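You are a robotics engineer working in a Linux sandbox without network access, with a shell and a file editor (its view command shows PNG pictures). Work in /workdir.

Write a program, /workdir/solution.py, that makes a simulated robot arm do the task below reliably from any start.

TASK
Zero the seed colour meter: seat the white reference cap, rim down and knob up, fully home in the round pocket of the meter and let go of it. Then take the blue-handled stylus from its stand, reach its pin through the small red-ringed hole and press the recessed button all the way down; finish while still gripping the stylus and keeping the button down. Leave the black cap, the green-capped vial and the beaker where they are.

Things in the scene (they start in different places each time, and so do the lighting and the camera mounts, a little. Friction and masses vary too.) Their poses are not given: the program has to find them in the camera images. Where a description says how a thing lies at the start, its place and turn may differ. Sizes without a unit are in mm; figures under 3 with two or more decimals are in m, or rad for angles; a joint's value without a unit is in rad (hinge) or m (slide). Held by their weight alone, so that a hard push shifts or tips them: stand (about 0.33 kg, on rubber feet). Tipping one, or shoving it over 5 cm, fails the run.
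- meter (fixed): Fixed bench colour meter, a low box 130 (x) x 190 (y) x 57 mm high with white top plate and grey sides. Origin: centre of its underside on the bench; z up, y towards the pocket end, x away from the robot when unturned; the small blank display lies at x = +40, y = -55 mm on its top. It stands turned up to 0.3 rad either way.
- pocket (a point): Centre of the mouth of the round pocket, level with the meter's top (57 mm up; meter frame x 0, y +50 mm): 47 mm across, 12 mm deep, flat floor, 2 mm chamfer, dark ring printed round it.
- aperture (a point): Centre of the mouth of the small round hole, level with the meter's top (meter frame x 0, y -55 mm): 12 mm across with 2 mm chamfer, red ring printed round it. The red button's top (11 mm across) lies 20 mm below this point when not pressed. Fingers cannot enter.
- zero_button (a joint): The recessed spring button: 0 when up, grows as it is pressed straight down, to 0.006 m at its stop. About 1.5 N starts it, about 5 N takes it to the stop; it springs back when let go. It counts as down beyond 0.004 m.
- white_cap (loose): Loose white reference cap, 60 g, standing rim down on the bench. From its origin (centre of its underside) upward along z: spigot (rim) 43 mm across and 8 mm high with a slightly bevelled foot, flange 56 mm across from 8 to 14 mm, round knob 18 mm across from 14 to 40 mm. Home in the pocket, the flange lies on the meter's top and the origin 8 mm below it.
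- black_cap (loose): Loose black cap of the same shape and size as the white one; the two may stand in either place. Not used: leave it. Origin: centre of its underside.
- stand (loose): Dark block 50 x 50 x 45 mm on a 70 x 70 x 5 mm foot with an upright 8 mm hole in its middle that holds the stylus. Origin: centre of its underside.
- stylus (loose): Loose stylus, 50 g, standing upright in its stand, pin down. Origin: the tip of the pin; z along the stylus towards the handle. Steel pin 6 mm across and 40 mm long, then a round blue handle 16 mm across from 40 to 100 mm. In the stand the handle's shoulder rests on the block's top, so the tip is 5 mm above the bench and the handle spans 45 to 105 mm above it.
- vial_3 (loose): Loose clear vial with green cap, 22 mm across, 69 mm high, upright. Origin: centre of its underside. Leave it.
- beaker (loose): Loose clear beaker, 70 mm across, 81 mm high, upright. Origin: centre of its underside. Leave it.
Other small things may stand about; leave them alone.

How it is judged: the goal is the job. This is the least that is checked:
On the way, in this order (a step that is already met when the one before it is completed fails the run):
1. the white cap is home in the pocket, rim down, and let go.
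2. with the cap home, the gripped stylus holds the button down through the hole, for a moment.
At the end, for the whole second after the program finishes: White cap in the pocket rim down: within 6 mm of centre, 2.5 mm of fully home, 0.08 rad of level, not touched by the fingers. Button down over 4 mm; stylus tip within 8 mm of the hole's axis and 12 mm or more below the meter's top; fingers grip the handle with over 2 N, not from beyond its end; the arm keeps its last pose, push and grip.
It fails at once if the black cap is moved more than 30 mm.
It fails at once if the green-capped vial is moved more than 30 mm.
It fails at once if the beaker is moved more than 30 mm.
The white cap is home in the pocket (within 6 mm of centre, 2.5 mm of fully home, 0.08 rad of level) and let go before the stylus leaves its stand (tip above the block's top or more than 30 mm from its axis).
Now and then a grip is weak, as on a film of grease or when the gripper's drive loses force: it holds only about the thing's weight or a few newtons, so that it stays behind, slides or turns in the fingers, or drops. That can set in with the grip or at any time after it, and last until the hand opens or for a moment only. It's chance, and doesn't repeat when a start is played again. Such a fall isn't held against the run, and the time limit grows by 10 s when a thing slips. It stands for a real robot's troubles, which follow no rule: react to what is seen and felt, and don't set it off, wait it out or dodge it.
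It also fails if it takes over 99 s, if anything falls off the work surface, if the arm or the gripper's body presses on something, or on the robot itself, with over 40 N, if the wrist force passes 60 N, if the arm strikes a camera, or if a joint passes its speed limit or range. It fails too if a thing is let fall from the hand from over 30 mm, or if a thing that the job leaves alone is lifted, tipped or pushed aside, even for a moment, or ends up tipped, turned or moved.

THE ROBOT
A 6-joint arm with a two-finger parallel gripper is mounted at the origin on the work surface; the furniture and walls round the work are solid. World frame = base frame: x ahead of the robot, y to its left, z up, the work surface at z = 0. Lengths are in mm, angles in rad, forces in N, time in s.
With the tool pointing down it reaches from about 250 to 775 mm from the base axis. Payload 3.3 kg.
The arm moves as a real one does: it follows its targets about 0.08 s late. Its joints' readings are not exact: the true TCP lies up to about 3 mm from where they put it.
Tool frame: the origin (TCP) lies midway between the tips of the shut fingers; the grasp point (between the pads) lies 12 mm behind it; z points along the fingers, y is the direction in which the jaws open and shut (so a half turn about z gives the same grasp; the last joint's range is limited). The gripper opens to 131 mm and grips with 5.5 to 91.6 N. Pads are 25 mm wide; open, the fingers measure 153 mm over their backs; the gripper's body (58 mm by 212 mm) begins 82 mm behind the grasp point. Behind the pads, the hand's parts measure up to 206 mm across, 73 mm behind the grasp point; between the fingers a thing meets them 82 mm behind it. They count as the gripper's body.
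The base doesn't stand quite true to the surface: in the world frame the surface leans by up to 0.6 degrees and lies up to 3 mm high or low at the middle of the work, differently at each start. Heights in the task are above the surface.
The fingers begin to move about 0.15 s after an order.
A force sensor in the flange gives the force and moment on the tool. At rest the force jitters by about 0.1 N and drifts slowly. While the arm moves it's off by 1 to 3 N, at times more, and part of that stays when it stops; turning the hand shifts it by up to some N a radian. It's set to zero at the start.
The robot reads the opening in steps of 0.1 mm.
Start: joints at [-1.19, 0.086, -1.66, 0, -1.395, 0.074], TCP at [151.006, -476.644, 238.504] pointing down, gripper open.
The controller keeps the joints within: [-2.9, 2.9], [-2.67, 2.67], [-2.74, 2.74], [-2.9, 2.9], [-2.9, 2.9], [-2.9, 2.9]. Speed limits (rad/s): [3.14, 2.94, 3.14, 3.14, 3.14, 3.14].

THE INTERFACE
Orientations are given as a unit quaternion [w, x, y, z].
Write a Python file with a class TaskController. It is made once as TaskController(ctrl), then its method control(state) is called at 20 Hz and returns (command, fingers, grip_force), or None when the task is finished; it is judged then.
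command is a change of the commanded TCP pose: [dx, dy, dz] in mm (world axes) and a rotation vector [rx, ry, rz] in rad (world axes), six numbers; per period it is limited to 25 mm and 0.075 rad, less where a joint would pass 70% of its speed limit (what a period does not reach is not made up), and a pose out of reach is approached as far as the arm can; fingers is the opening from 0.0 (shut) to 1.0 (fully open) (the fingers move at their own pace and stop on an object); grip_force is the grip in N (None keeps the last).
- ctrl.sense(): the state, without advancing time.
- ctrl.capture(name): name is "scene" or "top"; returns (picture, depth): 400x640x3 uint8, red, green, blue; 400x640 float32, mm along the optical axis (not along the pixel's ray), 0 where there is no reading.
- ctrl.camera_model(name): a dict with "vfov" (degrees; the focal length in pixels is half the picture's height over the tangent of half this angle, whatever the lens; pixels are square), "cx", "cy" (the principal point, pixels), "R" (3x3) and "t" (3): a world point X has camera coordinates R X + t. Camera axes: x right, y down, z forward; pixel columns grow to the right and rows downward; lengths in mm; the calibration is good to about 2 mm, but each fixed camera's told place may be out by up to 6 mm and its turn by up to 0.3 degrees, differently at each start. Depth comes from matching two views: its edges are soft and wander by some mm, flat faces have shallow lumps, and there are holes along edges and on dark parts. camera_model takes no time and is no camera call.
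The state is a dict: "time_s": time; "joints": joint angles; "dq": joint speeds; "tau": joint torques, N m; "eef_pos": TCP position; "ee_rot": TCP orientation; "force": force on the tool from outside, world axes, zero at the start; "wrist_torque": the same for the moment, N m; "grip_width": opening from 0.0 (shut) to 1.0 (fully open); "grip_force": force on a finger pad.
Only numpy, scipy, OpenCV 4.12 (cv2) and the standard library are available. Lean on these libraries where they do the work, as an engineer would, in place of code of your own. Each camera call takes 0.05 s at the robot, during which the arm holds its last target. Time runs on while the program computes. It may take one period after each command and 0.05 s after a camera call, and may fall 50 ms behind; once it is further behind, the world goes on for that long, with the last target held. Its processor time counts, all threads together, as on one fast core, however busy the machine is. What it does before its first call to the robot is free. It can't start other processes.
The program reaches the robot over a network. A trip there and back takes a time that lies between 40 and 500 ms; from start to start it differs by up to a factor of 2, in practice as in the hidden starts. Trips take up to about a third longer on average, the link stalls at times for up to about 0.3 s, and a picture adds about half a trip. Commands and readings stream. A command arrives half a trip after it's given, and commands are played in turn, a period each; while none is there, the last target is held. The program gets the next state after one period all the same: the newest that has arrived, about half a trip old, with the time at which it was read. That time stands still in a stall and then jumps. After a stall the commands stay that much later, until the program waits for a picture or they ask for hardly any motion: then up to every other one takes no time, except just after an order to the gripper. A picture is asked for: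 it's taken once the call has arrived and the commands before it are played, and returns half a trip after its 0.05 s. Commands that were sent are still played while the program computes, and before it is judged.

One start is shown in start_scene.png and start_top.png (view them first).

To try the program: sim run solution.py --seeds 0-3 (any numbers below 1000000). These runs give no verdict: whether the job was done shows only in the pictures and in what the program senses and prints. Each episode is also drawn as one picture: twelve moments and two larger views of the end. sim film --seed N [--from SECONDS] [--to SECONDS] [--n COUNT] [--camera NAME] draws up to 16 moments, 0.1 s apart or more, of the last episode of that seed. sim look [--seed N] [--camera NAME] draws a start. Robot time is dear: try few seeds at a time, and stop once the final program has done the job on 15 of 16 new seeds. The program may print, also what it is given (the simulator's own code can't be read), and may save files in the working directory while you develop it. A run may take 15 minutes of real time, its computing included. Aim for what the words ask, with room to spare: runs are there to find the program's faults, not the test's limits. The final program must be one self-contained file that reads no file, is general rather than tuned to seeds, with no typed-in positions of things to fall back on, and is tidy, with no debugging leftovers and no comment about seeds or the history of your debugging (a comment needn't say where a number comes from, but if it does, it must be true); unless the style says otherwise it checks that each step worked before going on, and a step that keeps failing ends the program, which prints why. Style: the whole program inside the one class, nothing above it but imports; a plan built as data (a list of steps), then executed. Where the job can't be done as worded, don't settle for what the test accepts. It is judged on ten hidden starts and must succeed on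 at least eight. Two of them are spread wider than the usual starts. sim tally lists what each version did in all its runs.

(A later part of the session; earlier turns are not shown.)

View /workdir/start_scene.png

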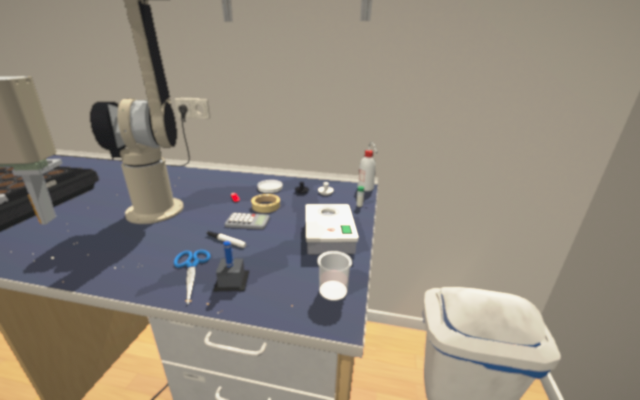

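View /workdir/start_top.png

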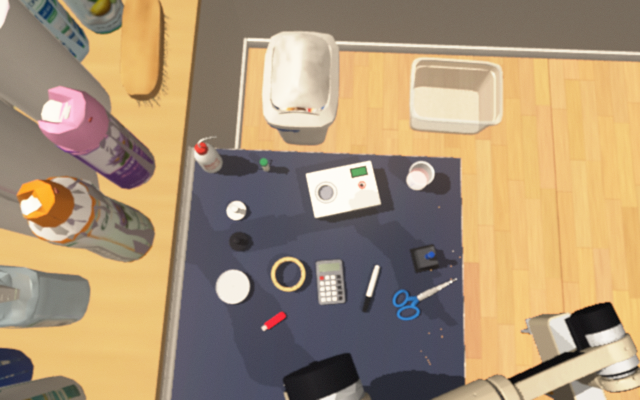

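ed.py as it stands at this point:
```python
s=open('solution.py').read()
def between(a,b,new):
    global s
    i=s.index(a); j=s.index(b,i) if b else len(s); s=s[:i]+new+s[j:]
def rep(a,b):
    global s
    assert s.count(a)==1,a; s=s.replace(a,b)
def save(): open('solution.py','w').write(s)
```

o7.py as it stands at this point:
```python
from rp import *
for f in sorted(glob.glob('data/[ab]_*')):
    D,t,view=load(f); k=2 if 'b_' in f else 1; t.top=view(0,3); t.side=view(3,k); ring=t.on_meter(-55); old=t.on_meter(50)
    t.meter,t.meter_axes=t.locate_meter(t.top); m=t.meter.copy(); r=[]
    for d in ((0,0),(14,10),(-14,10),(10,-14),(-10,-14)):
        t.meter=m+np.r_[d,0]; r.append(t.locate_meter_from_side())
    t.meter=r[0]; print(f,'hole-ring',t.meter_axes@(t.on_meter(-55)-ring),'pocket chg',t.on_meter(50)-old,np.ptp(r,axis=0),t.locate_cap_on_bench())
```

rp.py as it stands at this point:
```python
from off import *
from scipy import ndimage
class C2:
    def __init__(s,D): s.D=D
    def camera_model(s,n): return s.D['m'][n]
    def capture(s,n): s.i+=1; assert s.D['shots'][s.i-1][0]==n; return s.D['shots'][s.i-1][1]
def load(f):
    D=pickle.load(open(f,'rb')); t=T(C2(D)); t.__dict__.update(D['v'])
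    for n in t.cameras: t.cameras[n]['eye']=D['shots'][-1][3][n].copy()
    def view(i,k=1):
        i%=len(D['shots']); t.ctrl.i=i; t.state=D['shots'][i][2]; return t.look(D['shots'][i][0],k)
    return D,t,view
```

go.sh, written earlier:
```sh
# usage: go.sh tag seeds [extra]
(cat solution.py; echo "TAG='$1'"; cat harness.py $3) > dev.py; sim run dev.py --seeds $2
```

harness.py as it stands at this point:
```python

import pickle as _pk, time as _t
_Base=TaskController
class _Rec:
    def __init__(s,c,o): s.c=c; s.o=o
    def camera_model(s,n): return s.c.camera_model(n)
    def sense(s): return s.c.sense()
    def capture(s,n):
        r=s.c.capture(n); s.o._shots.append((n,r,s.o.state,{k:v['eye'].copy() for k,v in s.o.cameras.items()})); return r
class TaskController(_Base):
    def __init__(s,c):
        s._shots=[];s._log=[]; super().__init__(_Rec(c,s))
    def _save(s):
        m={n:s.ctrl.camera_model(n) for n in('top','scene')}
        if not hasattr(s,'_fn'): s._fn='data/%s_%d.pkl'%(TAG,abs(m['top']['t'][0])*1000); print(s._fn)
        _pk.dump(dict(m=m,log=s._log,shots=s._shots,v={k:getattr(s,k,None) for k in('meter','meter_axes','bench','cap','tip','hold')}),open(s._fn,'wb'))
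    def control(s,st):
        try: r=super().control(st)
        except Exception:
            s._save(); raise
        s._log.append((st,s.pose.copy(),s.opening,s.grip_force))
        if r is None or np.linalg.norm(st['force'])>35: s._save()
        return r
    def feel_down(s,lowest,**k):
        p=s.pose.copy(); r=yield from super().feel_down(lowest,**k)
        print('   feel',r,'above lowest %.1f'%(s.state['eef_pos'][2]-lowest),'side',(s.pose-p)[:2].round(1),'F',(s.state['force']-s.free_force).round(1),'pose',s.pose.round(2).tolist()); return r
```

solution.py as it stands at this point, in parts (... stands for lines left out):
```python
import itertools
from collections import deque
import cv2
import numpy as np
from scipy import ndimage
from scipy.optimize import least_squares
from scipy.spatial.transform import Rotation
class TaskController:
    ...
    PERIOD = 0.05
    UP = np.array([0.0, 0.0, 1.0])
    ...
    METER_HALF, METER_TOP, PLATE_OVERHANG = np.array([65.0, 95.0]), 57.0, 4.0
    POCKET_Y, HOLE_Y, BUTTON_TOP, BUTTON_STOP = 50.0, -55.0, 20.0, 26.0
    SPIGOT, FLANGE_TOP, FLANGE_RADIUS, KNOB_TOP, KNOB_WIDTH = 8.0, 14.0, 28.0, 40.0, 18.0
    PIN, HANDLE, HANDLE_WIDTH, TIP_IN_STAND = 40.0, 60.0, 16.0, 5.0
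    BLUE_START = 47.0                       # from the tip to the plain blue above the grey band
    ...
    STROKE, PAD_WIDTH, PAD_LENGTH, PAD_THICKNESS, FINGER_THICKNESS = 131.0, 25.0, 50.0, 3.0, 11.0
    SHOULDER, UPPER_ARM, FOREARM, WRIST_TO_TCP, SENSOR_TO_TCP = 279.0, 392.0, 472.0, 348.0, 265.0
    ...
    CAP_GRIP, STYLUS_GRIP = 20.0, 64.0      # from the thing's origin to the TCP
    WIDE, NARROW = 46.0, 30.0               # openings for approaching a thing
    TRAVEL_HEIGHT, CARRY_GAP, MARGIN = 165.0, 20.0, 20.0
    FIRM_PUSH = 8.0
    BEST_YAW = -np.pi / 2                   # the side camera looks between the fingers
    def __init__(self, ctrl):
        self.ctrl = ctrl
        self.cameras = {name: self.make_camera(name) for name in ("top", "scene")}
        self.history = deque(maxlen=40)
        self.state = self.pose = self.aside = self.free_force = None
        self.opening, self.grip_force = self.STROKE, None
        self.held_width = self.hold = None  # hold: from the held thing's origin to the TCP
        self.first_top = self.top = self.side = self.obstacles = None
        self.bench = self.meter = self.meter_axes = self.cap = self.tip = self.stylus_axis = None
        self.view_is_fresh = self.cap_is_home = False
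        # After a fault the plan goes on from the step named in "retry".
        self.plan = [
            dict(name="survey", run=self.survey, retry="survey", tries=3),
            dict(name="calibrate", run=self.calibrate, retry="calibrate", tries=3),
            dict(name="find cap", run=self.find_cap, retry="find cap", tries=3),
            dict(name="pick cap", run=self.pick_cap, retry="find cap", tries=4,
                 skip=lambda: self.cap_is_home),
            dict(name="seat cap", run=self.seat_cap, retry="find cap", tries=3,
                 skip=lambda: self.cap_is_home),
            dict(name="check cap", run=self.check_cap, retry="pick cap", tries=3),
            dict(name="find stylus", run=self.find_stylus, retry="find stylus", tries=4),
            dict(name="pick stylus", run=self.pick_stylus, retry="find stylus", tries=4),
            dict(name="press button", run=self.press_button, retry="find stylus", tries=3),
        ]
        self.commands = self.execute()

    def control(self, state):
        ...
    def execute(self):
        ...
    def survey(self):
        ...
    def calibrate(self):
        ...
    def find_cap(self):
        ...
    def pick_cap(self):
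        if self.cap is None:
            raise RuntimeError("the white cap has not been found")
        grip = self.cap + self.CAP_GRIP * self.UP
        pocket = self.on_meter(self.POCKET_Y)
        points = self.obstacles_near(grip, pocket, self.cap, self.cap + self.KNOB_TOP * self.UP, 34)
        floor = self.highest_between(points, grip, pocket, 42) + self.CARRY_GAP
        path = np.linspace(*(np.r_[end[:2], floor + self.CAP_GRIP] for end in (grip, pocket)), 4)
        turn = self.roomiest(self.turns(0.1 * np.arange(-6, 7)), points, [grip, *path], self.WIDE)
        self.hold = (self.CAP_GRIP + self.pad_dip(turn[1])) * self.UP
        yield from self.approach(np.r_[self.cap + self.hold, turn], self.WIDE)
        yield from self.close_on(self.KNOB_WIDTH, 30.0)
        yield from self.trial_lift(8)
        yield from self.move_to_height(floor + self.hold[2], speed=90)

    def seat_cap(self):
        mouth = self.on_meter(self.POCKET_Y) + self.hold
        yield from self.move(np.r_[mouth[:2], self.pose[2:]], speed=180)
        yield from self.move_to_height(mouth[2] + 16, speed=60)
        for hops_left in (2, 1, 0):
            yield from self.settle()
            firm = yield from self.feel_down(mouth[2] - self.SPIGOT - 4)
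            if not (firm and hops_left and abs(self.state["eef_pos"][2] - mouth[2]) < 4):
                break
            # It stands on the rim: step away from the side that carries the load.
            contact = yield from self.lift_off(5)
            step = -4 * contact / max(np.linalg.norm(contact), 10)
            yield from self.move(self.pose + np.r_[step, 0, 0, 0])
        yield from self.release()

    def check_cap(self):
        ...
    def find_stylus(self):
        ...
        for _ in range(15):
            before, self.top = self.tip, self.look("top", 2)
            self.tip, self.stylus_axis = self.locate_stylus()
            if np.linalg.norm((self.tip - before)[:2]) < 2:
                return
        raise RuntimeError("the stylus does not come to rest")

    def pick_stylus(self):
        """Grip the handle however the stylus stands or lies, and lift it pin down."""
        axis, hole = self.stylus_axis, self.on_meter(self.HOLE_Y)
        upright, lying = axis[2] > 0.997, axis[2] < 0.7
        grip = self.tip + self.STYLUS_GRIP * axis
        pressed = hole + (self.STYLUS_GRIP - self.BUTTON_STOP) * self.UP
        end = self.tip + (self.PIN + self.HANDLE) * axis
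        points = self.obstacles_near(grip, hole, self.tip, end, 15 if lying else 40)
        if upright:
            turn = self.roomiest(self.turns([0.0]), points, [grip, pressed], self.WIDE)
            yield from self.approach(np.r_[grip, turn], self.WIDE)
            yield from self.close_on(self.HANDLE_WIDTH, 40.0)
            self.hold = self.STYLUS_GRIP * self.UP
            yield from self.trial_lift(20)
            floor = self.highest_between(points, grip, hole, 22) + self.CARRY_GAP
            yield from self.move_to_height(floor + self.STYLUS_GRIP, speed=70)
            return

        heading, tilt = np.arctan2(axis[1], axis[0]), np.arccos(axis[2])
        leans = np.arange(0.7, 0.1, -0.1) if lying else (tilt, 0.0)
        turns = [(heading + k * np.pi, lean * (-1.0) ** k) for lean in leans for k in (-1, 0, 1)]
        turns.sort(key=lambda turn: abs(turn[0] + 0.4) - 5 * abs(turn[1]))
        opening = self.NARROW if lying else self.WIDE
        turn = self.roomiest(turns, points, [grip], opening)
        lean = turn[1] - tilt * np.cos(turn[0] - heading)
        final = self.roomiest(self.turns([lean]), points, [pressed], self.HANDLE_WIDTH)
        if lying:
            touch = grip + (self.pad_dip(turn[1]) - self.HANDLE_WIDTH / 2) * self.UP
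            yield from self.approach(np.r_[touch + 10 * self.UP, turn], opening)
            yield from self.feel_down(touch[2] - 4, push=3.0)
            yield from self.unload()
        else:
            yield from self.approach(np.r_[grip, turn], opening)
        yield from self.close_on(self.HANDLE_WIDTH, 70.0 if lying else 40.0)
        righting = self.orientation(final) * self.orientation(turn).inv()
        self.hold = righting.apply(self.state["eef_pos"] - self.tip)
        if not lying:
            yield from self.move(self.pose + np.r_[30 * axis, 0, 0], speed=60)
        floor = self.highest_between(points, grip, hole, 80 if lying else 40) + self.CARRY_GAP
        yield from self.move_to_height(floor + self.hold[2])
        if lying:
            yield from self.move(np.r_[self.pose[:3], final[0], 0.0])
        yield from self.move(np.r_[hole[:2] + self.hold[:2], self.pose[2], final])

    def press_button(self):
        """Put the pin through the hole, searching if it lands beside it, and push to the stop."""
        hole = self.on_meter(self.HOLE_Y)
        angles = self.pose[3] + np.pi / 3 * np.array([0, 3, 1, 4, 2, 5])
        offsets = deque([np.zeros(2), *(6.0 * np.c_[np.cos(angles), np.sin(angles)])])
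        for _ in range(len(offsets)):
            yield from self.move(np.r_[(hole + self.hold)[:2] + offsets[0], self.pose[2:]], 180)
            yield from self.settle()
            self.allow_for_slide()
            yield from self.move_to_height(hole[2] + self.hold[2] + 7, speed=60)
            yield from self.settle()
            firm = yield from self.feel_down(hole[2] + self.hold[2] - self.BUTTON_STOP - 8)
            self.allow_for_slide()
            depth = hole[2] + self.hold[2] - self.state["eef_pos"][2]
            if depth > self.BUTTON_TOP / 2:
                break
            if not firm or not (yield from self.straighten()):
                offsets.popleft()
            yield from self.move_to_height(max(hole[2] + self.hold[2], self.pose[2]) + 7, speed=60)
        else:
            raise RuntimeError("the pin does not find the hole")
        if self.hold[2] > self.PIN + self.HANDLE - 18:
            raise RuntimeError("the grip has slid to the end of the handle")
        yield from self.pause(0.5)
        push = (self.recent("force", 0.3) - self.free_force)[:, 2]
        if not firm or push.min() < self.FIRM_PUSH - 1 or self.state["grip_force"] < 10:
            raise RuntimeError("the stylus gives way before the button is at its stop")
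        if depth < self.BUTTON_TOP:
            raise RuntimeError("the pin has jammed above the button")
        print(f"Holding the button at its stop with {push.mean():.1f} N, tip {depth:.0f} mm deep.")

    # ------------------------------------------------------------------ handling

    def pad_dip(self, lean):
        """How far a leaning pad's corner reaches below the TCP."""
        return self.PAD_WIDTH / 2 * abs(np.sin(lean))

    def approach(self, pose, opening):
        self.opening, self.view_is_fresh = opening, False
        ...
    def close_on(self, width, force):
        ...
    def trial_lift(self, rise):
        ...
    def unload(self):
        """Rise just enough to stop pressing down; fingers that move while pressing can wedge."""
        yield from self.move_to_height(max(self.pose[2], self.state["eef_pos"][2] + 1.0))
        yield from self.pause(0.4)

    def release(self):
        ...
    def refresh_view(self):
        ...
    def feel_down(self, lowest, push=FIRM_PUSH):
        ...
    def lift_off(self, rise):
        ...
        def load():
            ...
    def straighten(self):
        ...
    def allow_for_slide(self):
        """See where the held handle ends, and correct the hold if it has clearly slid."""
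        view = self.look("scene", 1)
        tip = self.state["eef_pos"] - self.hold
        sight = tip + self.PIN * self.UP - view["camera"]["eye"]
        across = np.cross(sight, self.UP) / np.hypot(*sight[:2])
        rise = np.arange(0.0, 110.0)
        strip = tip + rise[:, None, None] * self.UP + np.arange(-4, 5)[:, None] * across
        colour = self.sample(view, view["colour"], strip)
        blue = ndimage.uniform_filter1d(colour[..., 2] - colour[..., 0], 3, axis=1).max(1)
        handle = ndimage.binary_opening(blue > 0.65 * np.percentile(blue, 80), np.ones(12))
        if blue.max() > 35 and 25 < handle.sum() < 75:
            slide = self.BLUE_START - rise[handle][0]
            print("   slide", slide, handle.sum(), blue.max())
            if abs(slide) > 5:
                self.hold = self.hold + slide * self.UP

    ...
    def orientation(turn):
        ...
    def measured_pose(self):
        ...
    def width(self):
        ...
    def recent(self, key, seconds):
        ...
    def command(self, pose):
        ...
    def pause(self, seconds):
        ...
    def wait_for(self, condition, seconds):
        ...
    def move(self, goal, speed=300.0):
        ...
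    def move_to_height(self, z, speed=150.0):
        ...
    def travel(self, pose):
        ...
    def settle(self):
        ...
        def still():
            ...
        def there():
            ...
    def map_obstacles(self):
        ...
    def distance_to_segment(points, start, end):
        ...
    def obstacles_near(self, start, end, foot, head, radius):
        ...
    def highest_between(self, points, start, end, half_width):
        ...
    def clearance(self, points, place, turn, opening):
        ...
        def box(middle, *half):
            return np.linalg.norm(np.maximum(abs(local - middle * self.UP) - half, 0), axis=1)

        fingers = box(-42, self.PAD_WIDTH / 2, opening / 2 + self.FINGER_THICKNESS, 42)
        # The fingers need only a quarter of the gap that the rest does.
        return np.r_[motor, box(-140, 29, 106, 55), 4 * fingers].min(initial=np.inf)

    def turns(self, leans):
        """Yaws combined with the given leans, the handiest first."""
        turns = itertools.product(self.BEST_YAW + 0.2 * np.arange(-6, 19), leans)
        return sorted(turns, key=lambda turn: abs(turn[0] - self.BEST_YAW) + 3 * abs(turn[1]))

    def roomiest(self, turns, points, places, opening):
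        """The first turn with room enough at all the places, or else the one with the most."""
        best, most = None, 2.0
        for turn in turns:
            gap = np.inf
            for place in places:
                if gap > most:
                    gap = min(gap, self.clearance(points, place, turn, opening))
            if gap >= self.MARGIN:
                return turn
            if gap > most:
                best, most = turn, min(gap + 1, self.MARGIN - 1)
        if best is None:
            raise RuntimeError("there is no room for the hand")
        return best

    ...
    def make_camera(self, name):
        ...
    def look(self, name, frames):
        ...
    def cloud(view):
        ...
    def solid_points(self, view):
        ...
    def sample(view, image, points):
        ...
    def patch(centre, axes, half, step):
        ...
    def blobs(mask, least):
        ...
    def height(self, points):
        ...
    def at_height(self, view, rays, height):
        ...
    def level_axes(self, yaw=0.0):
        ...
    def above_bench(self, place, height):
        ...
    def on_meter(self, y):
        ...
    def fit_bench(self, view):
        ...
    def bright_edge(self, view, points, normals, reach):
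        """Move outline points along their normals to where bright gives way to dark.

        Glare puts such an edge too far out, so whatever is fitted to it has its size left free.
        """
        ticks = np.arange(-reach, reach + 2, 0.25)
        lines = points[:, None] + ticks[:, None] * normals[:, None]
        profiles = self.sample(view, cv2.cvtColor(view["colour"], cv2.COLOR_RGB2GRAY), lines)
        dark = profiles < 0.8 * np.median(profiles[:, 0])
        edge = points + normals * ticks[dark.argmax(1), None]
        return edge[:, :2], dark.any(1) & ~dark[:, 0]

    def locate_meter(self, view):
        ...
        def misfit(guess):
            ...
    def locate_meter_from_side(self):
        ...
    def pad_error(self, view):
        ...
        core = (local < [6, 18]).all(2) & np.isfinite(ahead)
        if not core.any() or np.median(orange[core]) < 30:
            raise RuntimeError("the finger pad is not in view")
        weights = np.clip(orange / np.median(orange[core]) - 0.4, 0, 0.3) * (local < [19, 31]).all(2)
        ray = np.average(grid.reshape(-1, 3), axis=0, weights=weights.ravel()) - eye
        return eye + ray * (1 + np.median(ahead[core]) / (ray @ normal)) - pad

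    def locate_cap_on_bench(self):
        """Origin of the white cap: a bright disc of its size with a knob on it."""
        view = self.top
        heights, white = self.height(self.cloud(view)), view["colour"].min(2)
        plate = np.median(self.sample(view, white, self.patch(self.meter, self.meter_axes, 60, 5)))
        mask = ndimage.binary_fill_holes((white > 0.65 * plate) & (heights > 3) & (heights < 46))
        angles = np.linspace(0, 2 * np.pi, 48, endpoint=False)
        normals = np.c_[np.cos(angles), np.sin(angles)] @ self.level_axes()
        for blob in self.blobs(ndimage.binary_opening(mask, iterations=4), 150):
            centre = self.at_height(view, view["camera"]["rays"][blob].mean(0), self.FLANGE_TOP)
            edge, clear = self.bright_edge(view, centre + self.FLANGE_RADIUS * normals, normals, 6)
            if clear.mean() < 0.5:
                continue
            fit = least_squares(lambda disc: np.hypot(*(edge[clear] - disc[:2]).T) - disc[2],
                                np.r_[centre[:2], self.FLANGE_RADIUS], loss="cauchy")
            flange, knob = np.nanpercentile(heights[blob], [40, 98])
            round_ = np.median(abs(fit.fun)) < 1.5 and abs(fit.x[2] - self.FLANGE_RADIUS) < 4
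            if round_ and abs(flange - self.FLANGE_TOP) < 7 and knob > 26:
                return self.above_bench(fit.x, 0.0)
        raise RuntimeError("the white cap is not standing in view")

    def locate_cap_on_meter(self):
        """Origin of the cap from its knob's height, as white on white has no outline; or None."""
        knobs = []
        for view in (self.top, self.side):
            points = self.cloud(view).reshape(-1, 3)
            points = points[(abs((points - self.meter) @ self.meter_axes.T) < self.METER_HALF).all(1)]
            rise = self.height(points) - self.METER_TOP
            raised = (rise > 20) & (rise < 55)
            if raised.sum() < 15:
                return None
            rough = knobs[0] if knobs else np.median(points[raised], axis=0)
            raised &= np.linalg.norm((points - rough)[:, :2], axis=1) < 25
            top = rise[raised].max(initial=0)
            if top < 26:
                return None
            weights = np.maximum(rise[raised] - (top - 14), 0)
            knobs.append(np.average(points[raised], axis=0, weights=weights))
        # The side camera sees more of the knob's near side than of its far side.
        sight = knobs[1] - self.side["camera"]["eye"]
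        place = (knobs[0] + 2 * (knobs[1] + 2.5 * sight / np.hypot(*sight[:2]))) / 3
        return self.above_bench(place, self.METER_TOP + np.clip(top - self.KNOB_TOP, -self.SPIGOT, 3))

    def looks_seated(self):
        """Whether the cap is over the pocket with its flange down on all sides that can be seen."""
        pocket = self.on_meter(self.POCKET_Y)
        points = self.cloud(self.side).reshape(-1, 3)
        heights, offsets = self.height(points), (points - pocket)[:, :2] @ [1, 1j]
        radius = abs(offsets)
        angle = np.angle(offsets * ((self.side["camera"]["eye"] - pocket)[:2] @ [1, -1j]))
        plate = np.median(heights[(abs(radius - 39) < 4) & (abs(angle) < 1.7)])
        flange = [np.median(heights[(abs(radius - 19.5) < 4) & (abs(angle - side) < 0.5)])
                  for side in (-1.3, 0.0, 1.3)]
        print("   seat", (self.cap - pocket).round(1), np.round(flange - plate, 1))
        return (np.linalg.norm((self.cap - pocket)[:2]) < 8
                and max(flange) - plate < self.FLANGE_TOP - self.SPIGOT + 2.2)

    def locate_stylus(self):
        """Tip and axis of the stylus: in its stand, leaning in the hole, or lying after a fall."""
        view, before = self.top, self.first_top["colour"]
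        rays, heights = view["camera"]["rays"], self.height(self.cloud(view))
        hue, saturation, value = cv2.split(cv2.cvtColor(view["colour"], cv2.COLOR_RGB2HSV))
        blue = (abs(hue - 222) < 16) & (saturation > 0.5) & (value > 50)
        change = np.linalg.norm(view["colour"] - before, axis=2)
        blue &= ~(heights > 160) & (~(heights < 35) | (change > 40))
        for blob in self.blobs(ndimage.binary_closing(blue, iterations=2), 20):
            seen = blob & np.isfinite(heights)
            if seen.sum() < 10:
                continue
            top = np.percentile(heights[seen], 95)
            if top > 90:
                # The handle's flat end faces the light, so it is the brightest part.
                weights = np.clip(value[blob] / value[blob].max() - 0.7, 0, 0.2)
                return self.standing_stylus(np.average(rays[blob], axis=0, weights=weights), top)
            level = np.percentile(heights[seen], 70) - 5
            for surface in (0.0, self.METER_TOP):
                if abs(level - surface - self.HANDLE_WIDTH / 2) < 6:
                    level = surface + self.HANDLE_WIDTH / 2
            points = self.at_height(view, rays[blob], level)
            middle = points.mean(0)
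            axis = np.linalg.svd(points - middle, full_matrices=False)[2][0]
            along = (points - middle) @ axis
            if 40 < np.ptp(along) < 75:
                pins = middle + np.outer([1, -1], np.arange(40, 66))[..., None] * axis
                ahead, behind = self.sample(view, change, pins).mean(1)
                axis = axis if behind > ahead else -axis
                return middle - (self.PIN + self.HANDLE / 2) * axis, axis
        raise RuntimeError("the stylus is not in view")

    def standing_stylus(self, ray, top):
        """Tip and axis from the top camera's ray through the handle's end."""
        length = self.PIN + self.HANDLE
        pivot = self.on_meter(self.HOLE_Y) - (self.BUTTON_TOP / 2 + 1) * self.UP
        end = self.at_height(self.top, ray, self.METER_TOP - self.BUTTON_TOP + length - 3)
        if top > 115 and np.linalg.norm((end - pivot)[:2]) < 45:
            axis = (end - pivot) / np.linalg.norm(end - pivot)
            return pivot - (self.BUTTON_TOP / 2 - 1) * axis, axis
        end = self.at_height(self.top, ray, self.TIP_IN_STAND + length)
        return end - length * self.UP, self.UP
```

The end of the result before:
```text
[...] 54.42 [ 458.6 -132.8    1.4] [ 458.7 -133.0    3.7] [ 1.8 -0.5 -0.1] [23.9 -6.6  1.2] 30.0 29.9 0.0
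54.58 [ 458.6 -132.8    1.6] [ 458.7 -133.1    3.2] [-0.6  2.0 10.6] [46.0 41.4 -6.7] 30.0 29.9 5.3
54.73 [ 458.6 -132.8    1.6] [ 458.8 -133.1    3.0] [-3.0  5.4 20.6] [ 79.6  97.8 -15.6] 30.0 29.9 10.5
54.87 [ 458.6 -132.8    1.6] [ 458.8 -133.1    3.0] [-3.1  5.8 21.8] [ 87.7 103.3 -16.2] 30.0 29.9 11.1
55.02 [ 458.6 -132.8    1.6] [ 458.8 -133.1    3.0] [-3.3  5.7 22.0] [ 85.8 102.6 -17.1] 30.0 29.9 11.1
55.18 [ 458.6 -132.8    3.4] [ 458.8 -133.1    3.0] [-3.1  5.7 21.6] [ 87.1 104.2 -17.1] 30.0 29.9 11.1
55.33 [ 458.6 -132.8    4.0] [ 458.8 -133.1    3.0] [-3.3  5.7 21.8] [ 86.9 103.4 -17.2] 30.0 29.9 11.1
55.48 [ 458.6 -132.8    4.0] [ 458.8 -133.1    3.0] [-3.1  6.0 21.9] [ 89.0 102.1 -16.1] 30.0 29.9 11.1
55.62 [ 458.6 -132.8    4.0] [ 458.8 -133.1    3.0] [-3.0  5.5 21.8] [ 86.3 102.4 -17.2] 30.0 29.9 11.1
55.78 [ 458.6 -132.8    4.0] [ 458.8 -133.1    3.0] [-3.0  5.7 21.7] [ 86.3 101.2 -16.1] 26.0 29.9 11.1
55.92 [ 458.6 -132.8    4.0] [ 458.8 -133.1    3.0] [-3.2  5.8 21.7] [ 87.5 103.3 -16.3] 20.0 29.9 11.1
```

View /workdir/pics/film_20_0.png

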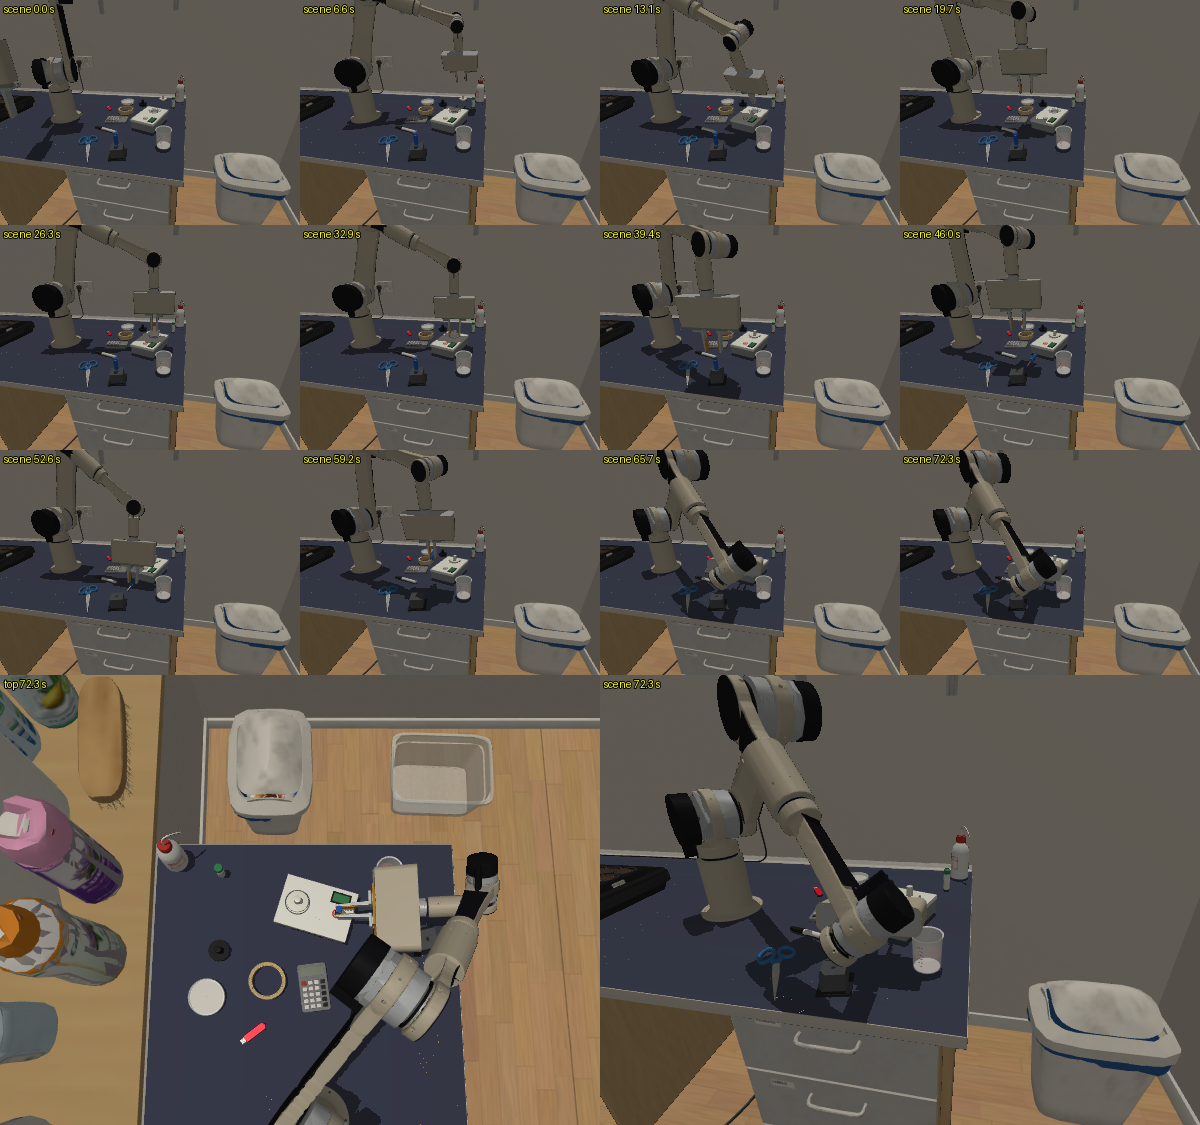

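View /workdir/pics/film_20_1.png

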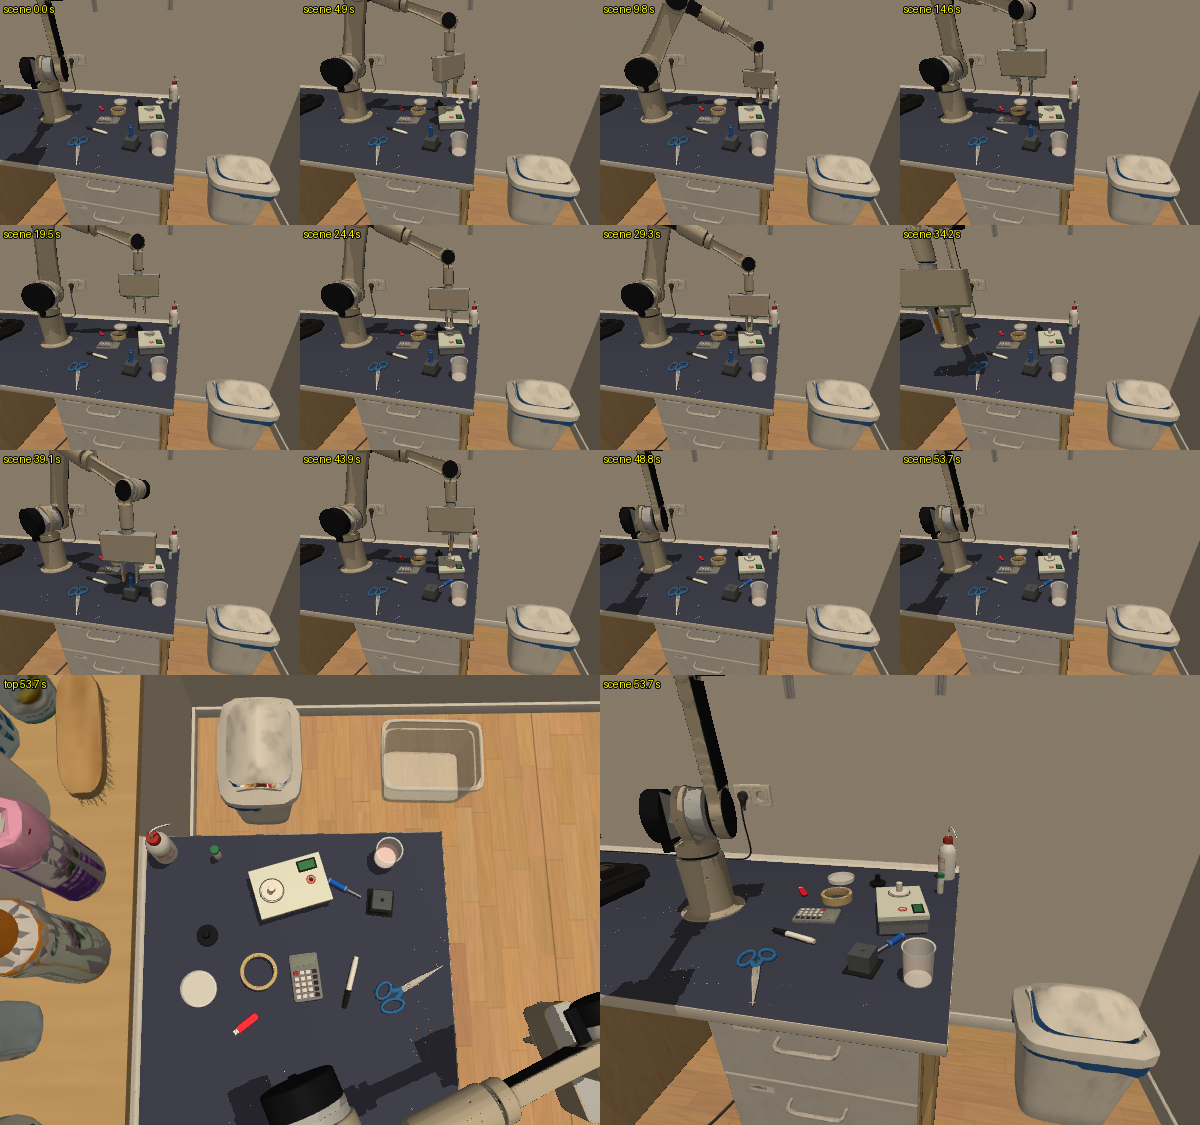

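```bash
cd /workdir; python3 - <<'E'
from ed import *
rep('''        dark = profiles < 0.8 * np.median(profiles[:, 0])
''','''        inner = profiles[:, 0]
        dark = profiles < 0.8 * inner[:, None]
''')
rep("dark.any(1) & ~dark[:, 0]","dark.any(1) & (inner > 0.55 * inner.max())")
between("    def locate_cap_on_bench","    def locate_stylus",'''    def locate_cap_on_bench(self):
        """Origin of the white cap: a white knob in the middle of a bright disc of the right size."""
        view = self.top
        heights = cv2.medianBlur(np.float32(np.nan_to_num(self.height(self.cloud(view)))), 3)
        smooth, white = cv2.GaussianBlur(heights, (0, 0), 1.5), view["colour"].min(2)
        plate = np.median(self.sample(view, white, self.patch(self.meter, self.meter_axes, 60, 5)))
        knobs = (smooth == ndimage.maximum_filter(smooth, 9)) & (abs(smooth - 35) < 11)
        angles = np.linspace(0, 2 * np.pi, 48, endpoint=False)
        normals = np.c_[np.cos(angles), np.sin(angles)] @ self.level_axes()

        def misfit(guess):
            return np.hypot(*(edge[clear] - guess[:2]).T) - guess[2]

        for ray in view["camera"]["rays"][knobs & (white > 0.5 * plate)]:
            disc = np.r_[self.at_height(view, ray, self.KNOB_TOP - 6)[:2], self.FLANGE_RADIUS]
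            for reach in (10, 6):
                centre = self.above_bench(disc, self.FLANGE_TOP)
                rim = centre + self.FLANGE_RADIUS * normals
                edge, clear = self.bright_edge(view, rim, normals, reach)
                if clear.mean() < 0.5:
                    break
                disc = least_squares(misfit, disc, loss="cauchy", max_nfev=30).x
            else:
                flange = np.median(self.sample(view, heights, centre + 20 * normals[None]))
                if (np.median(abs(misfit(disc))) < 1.5 and abs(disc[2] - self.FLANGE_RADIUS) < 4
                        and abs(flange - self.FLANGE_TOP) < 7):
                    return self.above_bench(disc, 0.0)
        raise RuntimeError("the white cap is not standing in view")

    def locate_cap_on_meter(self):
        """Origin of the cap by depth alone, as white on white has no outline; None if not there."""
        knobs = []
        for view in (self.top, self.side):
            points = self.cloud(view).reshape(-1, 3)
            points = points[(abs((points - self.meter) @ self.meter_axes.T) < self.METER_HALF).all(1)]
            points = points[abs(self.height(points) - self.METER_TOP - 35) < 20]
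            if knobs:
                points = points[np.linalg.norm((points - knobs[0])[:, :2], axis=1) < 20]
            if len(points) < 8:
                break
            weights = np.maximum(points[:, 2] - (points[:, 2].max() - 14), 0)
            knobs.append(np.average(points, axis=0, weights=weights))
        if not knobs:
            return None
        place = np.mean(knobs, axis=0)
        sunk = np.clip(self.FLANGE_TOP - np.median(self.ring_heights(place, 19.5)), 0, self.SPIGOT)
        return self.above_bench(place, self.METER_TOP - np.nan_to_num(sunk))

    def ring_heights(self, centre, radius):
        """Height above the meter's top on the left, near and right parts of a ring."""
        points = self.cloud(self.side).reshape(-1, 3)
        points = points[abs(np.linalg.norm((points - centre)[:, :2], axis=1) - radius) < 4]
        towards_camera = (self.side["camera"]["eye"] - centre)[:2] @ [1, 1j]
        angles = np.angle((points - centre)[:, :2] @ [1, 1j] / towards_camera)
        rise = self.height(points) - self.METER_TOP
        return np.array([np.median(rise[abs(angles - side) < 0.5]) for side in (-1.3, 0.0, 1.3)])

    def looks_seated(self):
        """Whether the cap is over the pocket, flange down; stricter if it was not felt going home."""
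        pocket = self.on_meter(self.POCKET_Y)
        flange = self.ring_heights(pocket, 19.5).max() - np.median(self.ring_heights(pocket, 39))
        proud = flange - (self.FLANGE_TOP - self.SPIGOT)
        return np.linalg.norm((self.cap - pocket)[:2]) < 9 and proud < (3.5 if self.felt_home else 2)

''')
between("            level = np.percentile(heights[seen], 70)","    def standing_stylus",'''            level = np.percentile(heights[seen], 70) - 5
            points = self.at_height(view, rays[blob], level)
            middle = points.mean(0)
            axis = np.linalg.svd(points - middle, full_matrices=False)[2][0]
            if 35 < np.ptp(points @ axis) < 80:
                # The pin lies beyond the end where the picture has changed more.
                pins = middle + np.outer([1, -1], np.arange(38, 62))[..., None] * axis
                ahead, behind = self.sample(view, change, pins).mean(1)
                return self.lying_stylus(middle, axis if behind > ahead else -axis, heights)
        raise RuntimeError("the stylus is not in view")

    def lying_stylus(self, middle, heading, heights):
        """Tip and axis of a fallen stylus, flat on the bench or the meter, or propped up."""
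        ticks = np.arange(-18.0, 19.0)
        ridge = middle + np.outer(ticks, heading)
        profile = self.sample(self.top, heights, ridge[None])[0] - self.HANDLE_WIDTH / 2 + 2
        seen = np.isfinite(profile)
        if seen.sum() < 15:
            raise RuntimeError("there is no depth on the fallen stylus")
        slope, level = np.polyfit(ticks[seen], profile[seen], 1)
        for flat in np.array([0.0, self.METER_TOP]) + self.HANDLE_WIDTH / 2:
            if -8 < level - flat < 4:
                slope, level = 0.0, flat
        rays = ridge[[0, -1]] - self.top["camera"]["eye"]
        ends = self.at_height(self.top, rays, level + slope * ticks[[0, -1]])
        axis = (ends[1] - ends[0]) / np.linalg.norm(ends[1] - ends[0])
        return ends.mean(0) - (self.PIN + self.HANDLE / 2) * axis, axis

''')
rep("self.view_is_fresh = self.cap_is_home = False","self.view_is_fresh = self.cap_is_home = self.felt_home = False")
rep('''            if not (firm and hops_left and abs(self.state["eef_pos"][2] - mouth[2]) < 4):
''','''            depth = mouth[2] - self.state["eef_pos"][2]
            self.felt_home = firm and abs(depth - self.SPIGOT) < 1.6
            if not (firm and hops_left and abs(depth) < 4):
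''')
between("    def pick_stylus","    def press_button",'''    def pick_stylus(self):
        if self.stylus_axis[2] > 0.997:
            yield from self.pick_upright_stylus()
        else:
            yield from self.pick_tilted_stylus(lying=self.stylus_axis[2] < 0.85)

''')
rep('''    def pad_dip(self, lean):''','''    def stylus_surroundings(self, radius):
        """The hole, about where the TCP is while pressing, and the obstacles on the way there."""
        hole = self.on_meter(self.HOLE_Y)
        end = self.tip + (self.PIN + self.HANDLE) * self.stylus_axis
        pressed = hole + (self.STYLUS_GRIP - self.BUTTON_STOP) * self.UP
        return hole, pressed, self.obstacles_near(self.tip, hole, self.tip, end, radius)

    def pick_upright_stylus(self):
        hole, pressed, points = self.stylus_surroundings(40)
        self.hold = self.STYLUS_GRIP * self.UP
        grip = self.tip + self.STYLUS_GRIP * self.stylus_axis
        _, turn = self.roomiest(self.options([grip, pressed], [0.0]), points, self.WIDE)
        yield from self.approach(np.r_[grip, turn], self.WIDE)
        yield from self.close_on(self.HANDLE_WIDTH, 40.0)
        yield from self.trial_lift(20)
        floor = self.highest_between(points, grip, hole, 22) + self.CARRY_GAP
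        yield from self.move_to_height(floor + self.STYLUS_GRIP, speed=70)

    def pick_tilted_stylus(self, lying):
        """Grip a leaning or fallen stylus across its tilt, and lean the hand to set it upright."""
        hole, _, points = self.stylus_surroundings(15 if lying else 40)
        axis, opening = self.stylus_axis, self.NARROW if lying else self.WIDE
        heading, tilt = np.arctan2(axis[1], axis[0]), np.arccos(axis[2])
        leans = tilt - np.arange(0.85, 1.5, 0.1) if lying else (tilt, 0.0)
        half_turns = sorted((-1, 0, 1), key=lambda k: abs(heading + k * np.pi + 0.4))
        options = [([self.tip + (self.STYLUS_GRIP + shift) * axis],
                    (heading + k * np.pi, lean * (-1.0) ** k))
                   for lean, shift, k in itertools.product(leans, (0, 10, -12), half_turns)]
        (grip,), turn = self.roomiest(options, points, opening)
        pressed = hole + ((grip - self.tip) @ axis - self.BUTTON_STOP) * self.UP
        lean = turn[1] - tilt * np.cos(turn[0] - heading)
        _, final = self.roomiest(self.options([pressed], [lean]), points, self.HANDLE_WIDTH)
        if lying:
            touch = grip + (self.pad_dip(turn[1]) - self.HANDLE_WIDTH / 2) * self.UP
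            yield from self.approach(np.r_[touch + 10 * self.UP, turn], opening)
            yield from self.feel_down(touch[2] - 4, push=3.0)
            yield from self.unload()
        else:
            yield from self.approach(np.r_[grip, turn], opening)
        yield from self.close_on(self.HANDLE_WIDTH, 70.0 if lying else 40.0)
        righting = self.orientation(final) * self.orientation(turn).inv()
        self.hold = righting.apply(self.state["eef_pos"] - self.tip)
        floor = self.highest_between(points, grip, hole, 110 if lying else 40) + self.CARRY_GAP
        if lying:
            yield from self.move_to_height(floor + self.hold[2])
            yield from self.move(np.r_[self.pose[:3], final[0], 0.0])
        else:
            yield from self.move(self.pose + np.r_[30 * axis, 0, 0], speed=60)
            yield from self.move_to_height(floor + self.hold[2])
        yield from self.move(np.r_[(hole + self.hold)[:2], self.pose[2], final])

    def pad_dip(self, lean):''')
between("    def turns(self","            gap = np.inf",'''    def options(self, places, leans):
        """Ways to hold the hand at the places with any of the leans, the handiest first."""
        turns = itertools.product(self.BEST_YAW + 0.2 * np.arange(-6, 19), leans)
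        turns = sorted(turns, key=lambda turn: abs(turn[0] - self.BEST_YAW) + 3 * abs(turn[1]))
        return [(places, turn) for turn in turns]

    def roomiest(self, options, points, opening):
        """The first option with room enough at all its places, or else the one with the most."""
        best, most = None, 2.0
        for places, turn in options:
''')
rep("                return turn\n","                return places, turn\n")
rep("best, most = turn, min","best, most = (places, turn), min")
rep("        turn = self.roomiest(self.turns(0.1 * np.arange(-6, 7)), points, [grip, *path], self.WIDE)\n","        options = self.options([grip, *path], 0.1 * np.arange(-6, 7))\n        _, turn = self.roomiest(options, points, self.WIDE)\n")
rep('            print("   slide", slide, handle.sum(), blue.max())\n','')
rep('self.state["grip_force"] < 10:','self.state["grip_force"] < 5:')
rep('''        yield from self.move_to_height(max(self.pose[2], self.state["eef_pos"][2] + 1.0))
        yield from self.pause(0.4)''','''        yield from self.move_to_height(max(self.pose[2], self.state["eef_pos"][2] + 1.2))
        yield from self.pause(0.55)''')
save()
h=open('harness.py').read()
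h=h.replace("r=s.c.capture(n); s.o._shots.append(","r=s.c.capture(n); len(s.o._shots)<28 and s.o._shots.append(")
h+='''    def looks_seated(s):
        p=s.on_meter(50); print('   seat',(s.cap-p).round(1),(s.ring_heights(p,19.5)-np.median(s.ring_heights(p,39))).round(1),s.felt_home); return super().looks_seated()
    def pick_stylus(s):
        print('   stylus',s.tip.round(1),s.stylus_axis.round(2)); yield from super().pick_stylus()
'''
open('harness.py','w').write(h)
E
rm data/d_28674.pkl; python3 o7.py; cat > o10.py <<'E'
from rp import *
for f in sorted(glob.glob('data/[bcd]_*')):
    D,t,view=load(f); t.top=view(0,3); t.side=view(3,2); a=t.locate_cap_on_meter(); t0=time.time(); b=t.locate_cap_on_bench(); dt=time.time()-t0;t.top=view(7,2); t.side=view(9,2); t.cap=t.locate_cap_on_meter()
    print(f,a,b,round(dt,2),(t.cap-t.on_meter(50),t.looks_seated()) if t.cap is not None else t.locate_cap_on_bench())
E
python3 o10.py; (echo "CAPD,STYD=0,170"; cat inj2.py) > i.py; sh go.sh e 1 i.py;  (echo "CAPD,STYD=25,60"; cat inj2.py) > i.py; sh go.sh e 10-11 i.py; (echo "CAPD,STYD=0,230"; cat inj2.py) > i.py; sh go.sh e 7-8 i.py
```

```text
data/a_28674.pkl hole-ring [ 0.28 -0.09] pocket chg [ 0.2  -0.04 -0.13] [0.06 0.03 0.  ] [569.58 307.73  -0.28]
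data/a_37739.pkl hole-ring [0.12 2.15] pocket chg [ 0.67  2.05 -0.21] [0.1  0.03 0.03] [543.31 364.93   3.39]
data/a_39577.pkl hole-ring [0.45 2.65] pocket chg [1.11 2.45 0.03] [0.08 0.02 0.  ] [572.81 230.93   0.89]
data/b_1138.pkl hole-ring [0.47 1.52] pocket chg [0.63 1.48 0.1 ] [0.06 0.04 0.  ] [448.4  361.48   4.12]
data/b_29447.pkl hole-ring [0.21 1.55] pocket chg [0.16 1.56 0.31] [0.11 0.01 0.04] [583.29 168.2   -2.88]
data/b_39485.pkl hole-ring [-0.74  3.6 ] pocket chg [-3.45  4.14 -0.06] [0.12 0.02 0.01] [473.71 166.82  -0.99]
data/b_52885.pkl hole-ring [-0.79  0.96] pocket chg [-0.59  1.14  0.04] [0.04 0.03 0.02] [660.65 238.98   2.26]
data/b_63588.pkl hole-ring [-0.21  2.48] pocket chg [-0.77  2.38  0.05] [0.12 0.06 0.01] [427.16 285.71   1.37]
data/b_7978.pkl hole-ring [-0.03  3.54] pocket chg [0.45 3.51 0.31] [0.09 0.07 0.04] [481.62 205.17   3.07]
data/b_1138.pkl None [448.4  361.48   4.12] 0.02 (array([ 1.01, -1.35, -8.01]), np.True_)
data/b_29447.pkl None [583.29 168.2   -2.88] 0.02 (array([ 1.22, -3.33, -7.99]), np.True_)
data/b_39485.pkl None [473.71 166.82  -0.99] 0.02 (array([-0.85, -0.48, -8.  ]), np.True_)
data/b_52885.pkl None [660.65 238.98   2.26] 0.02 (array([ 1.38, -2.88, -8.01]), np.True_)
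data/b_63588.pkl None [427.16 285.71   1.37] 0.02 (array([-0.29,  0.74, -7.95]), np.True_)
data/b_7978.pkl None [481.62 205.17   3.07] 0.02 (array([ 1.74, -0.31, -7.99]), np.True_)
data/c_1017.pkl None [456.74 339.5   -3.46] 0.02 (array([-0.03, -3.16, -7.79]), np.True_)
data/c_63588.pkl None [424.55 285.94   2.32] 0.03 (array([-1.83, -2.51, -7.99]), np.True_)
data/d_37739.pkl None [542.62 366.2    3.85] 0.02 [527.17 125.68   2.45]
data/d_39577.pkl None [572.46 229.92   2.16] 0.02 [524.44 152.69   1.26]
seed 1: ran (83.82 s, 0.21 s of it while the program computed)
  peaks (forces smoothed over 0.04 s; joint_speed as a share of its limit): {'wrist_N': 18.03, 'joint_speed': 0.51}
  printed:
      1.5 s  survey: done
      4.2 s  calibrate: done
      4.2 s  find cap: done
     10.5 s  pick cap: done
       feel True above lowest 4.7 side [0. 0.] F [-3.3 -0.3 17.5] pose [543.06, 79.33, 68.89, -1.77, 0.1]
     18.8 s  seat cap: done
       seat [ 0.6 -1.9 -7.7] [6.9 5.5 6.8] True
     21.8 s  check cap: done
     21.8 s  find stylus: done
       stylus [ 516.3 -204.7    4.1] [0. 0. 1.]
     29.2 s  pick stylus: done
       INJECT drop 16.0
     30.3 s  press button: it slipped out of the fingers
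     33.6 s  find stylus: done
       stylus [ 515.3 -164.5    7.2] [ 0.56  0.83 -0.  ]
       feel True above lowest 3.7 side [0. 0.] F [-2.3  3.2 14.8] pose [544.56, -121.49, 0.12, 0.97, 0.22]
     49.1 s  pick stylus: done
       feel True above lowest 23.9 side [ 0.2 -0. ] F [-3.2  3.8 17.2] pose [574.43, -17.4, 80.22, 1.03, -1.35]
     56.5 s  press button: the pin has jammed above the button
     62.5 s  find stylus: done
       stylus [571.  -21.7  36.2] [ 0.01 -0.02  1.  ]
     69.5 s  pick stylus: done
       feel True above lowest 7.6 side [0. 0.] F [-3.3 -0.  13.5] pose [571.06, -21.87, 92.61, -1.57, 0.0]
    Holding the button at its stop with 13.5 N, tip 26 mm deep.
     82.3 s  press button: done
    data/e_28674.pkl
seed 1 drawn, picture: /workdir/pics/film_21_1.png
1 run
seed 10: ran (68.78 s, 0.26 s of it while the program computed)
  peaks (forces smoothed over 0.04 s; joint_speed as a share of its limit): {'wrist_N': 14.27, 'joint_speed': 0.7}
  printed:
      1.6 s  survey: done
      4.3 s  calibrate: done
      4.3 s  find cap: done
     10.5 s  pick cap: done
       INJECT drop 18.0
     12.2 s  seat cap: it slipped out of the fingers
       seat [-3.7 -1.5 -7.4] [5.7 6.2 5.7] False
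     16.3 s  find cap: done
       seat [-3.7 -1.5 -7.4] [5.7 6.2 5.7] False
     16.3 s  check cap: done
     16.3 s  find stylus: done
       stylus [ 545.5 -288.1    3.9] [0. 0. 1.]
     23.9 s  pick stylus: done
       INJECT drop 16.0
     25.6 s  press button: it slipped out of the fingers
     28.8 s  find stylus: done
       stylus [547.7  59.9  66.6] [-0.21 -0.98 -0.01]
       feel True above lowest 4.2 side [ 0.1 -0.2] F [-2.2 -4.  12. ] pose [534.2, -2.84, 65.74, -1.78, 0.73]
     44.2 s  pick stylus: done
       feel False above lowest 0.0 side [0. 0.] F [-0.3  0.5  0. ] pose [537.03, -51.4, 85.71, -1.57, -0.85]
     55.8 s  press button: the stylus gives way before the button is at its stop
     59.6 s  find stylus: done
       stylus [ 261.8 -299.1    8.8] [-0.38  0.93  0.01]
     59.6 s  pick stylus: there is no room for the hand
     59.6 s  find stylus: done
       stylus [ 260.8 -298.9    8.8] [-0.37  0.93  0.01]
     59.6 s  pick stylus: there is no room for the hand
     59.6 s  find stylus: done
       stylus [ 261.8 -299.1    8.8] [-0.38  0.93  0.01]
     59.6 s  pick stylus: there is no room for the hand
     59.6 s  find stylus: done
       stylus [ 260.8 -298.9    8.8] [-0.37  0.93  0.01]
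     59.6 s  pick stylus: there is no room for the hand
    Giving up: 'pick stylus' keeps failing (there is no room for the hand).
    data/e_18304.pkl
seed 11: ran (96.38 s, 0.38 s of it while the program computed)
  peaks (forces smoothed over 0.04 s; joint_speed as a share of its limit): {'wrist_N': 24.33, 'joint_speed': 0.7}
  printed:
      1.4 s  survey: done
      4.0 s  calibrate: done
      4.0 s  find cap: done
     10.5 s  pick cap: done
       INJECT drop 18.0
     13.5 s  seat cap: it slipped out of the fingers
       seat [-1.2 -1.2 -8. ] [5.3 2.7 8. ] False
     17.2 s  find cap: done
     23.7 s  pick cap: done
       feel True above lowest 5.5 side [0. 0.] F [-6.1 -0.  16.7] pose [504.5, -71.98, 67.65, -1.57, 0.0]
     31.2 s  seat cap: done
       seat [-2.1 -1.5 -8. ] [ 2.4  4.5 10.7] True
     33.8 s  check cap: the white cap is not home in the pocket
     40.1 s  pick cap: done
       feel True above lowest 11.5 side [0. 0.] F [-3.9 -0.3 15.3] pose [504.5, -71.98, 73.6, -1.57, 0.0]
       feel True above lowest 3.8 side [0. 0.] F [-5.4  0.5 23.2] pose [500.91, -73.74, 65.51, -1.57, 0.0]
     52.8 s  seat cap: done
       seat [-0.5 -1.9 -8. ] [4.5 4.1 3.6] True
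     55.3 s  check cap: done
     55.3 s  find stylus: done
       stylus [ 563.1 -312.4    4.7] [0. 0. 1.]
     63.0 s  pick stylus: done
       INJECT drop 16.0
     64.6 s  press button: it slipped out of the fingers
     67.3 s  find stylus: done
       stylus [ 482.3 -196.    64.3] [-0.23  0.97 -0.  ]
       feel True above lowest 0.7 side [-0.5  0.5] F [-8.4 11.6 19.6] pose [467.27, -133.09, 59.83, -1.34, -0.73]
     84.9 s  pick stylus: done
       feel True above lowest 4.6 side [0. 0.] F [ 0.4 -0.6 18.9] pose [475.66, -169.96, 89.27, -1.57, 0.85]
    Holding the button at its stop with 18.9 N, tip 29 mm deep.
     94.9 s  press button: done
    data/e_16758.pkl
seed 10 drawn, picture: /workdir/pics/film_23_10.png
seed 11 drawn, picture: /workdir/pics/film_23_11.png
2 run
seed 7: ran (61.56 s, 0.18 s of it while the program computed)
  peaks (forces smoothed over 0.04 s; joint_speed as a share of its limit): {'wrist_N': 18.11, 'joint_speed': 0.52}
  printed:
      1.2 s  survey: done
      4.2 s  calibrate: done
      4.2 s  find cap: done
     10.1 s  pick cap: done
       feel True above lowest 3.6 side [0. 0.] F [-3.6 -0.5 16.1] pose [597.3, 143.16, 70.04, -1.57, 0.0]
     17.7 s  seat cap: done
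       seat [ 0.7 -1.1 -8. ] [5.5 4.8 6. ] True
     20.9 s  check cap: done
     20.9 s  find stylus: done
       stylus [ 463.8 -273.7    3.5] [0. 0. 1.]
     27.8 s  pick stylus: done
       INJECT drop 16.0
     29.4 s  press button: it slipped out of the fingers
     32.8 s  find stylus: done
       stylus [ 514.4 -123.3    8.3] [0.54 0.84 0.01]
       feel True above lowest 2.6 side [0. 0.] F [-2.6  3.6 14.2] pose [548.76, -69.36, 1.83, 1.0, 0.31]
     50.1 s  pick stylus: done
       feel True above lowest 5.5 side [0. 0.] F [-2.8  0.2 18.4] pose [580.9, 34.04, 92.72, -1.37, -1.25]
    Holding the button at its stop with 18.5 N, tip 29 mm deep.
     60.1 s  press button: done
    data/e_7978.pkl
seed 8: ran (69.88 s, 0.16 s of it while the program computed)
  peaks (forces smoothed over 0.04 s; joint_speed as a share of its limit): {'wrist_N': 19.18, 'joint_speed': 0.57}
  printed:
      1.8 s  survey: done
      5.2 s  calibrate: done
      5.2 s  find cap: done
     11.4 s  pick cap: done
       feel True above lowest 4.2 side [0. 0.] F [-4.3 -1.1 16.9] pose [531.37, 152.77, 69.41, -1.57, 0.0]
     20.5 s  seat cap: done
       seat [ 0.8 -3.6 -8. ] [4.2 3.8 4.3] True
     23.6 s  check cap: done
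     23.6 s  find stylus: done
       stylus [ 422.  -304.3    7.7] [0. 0. 1.]
     31.4 s  pick stylus: done
       INJECT drop 16.0
     33.1 s  press button: it slipped out of the fingers
     36.6 s  find stylus: done
       stylus [ 491.7 -114.6   10.3] [ 0.45  0.89 -0.  ]
       feel True above lowest 0.6 side [0. 0.] F [-3.4  4.3 18.1] pose [520.31, -57.34, 0.03, 1.11, 0.22]
     56.0 s  pick stylus: done
       feel True above lowest 5.6 side [0.6 1.1] F [-6.3  0.5 18.2] pose [552.78, 42.33, 92.62, -1.17, -1.35]
    Holding the button at its stop with 18.4 N, tip 28 mm deep.
     68.4 s  press button: done
    data/e_63588.pkl
seed 7 drawn, picture: /workdir/pics/film_25_7.png
seed 8 drawn, picture: /workdir/pics/film_25_8.png
2 run
```

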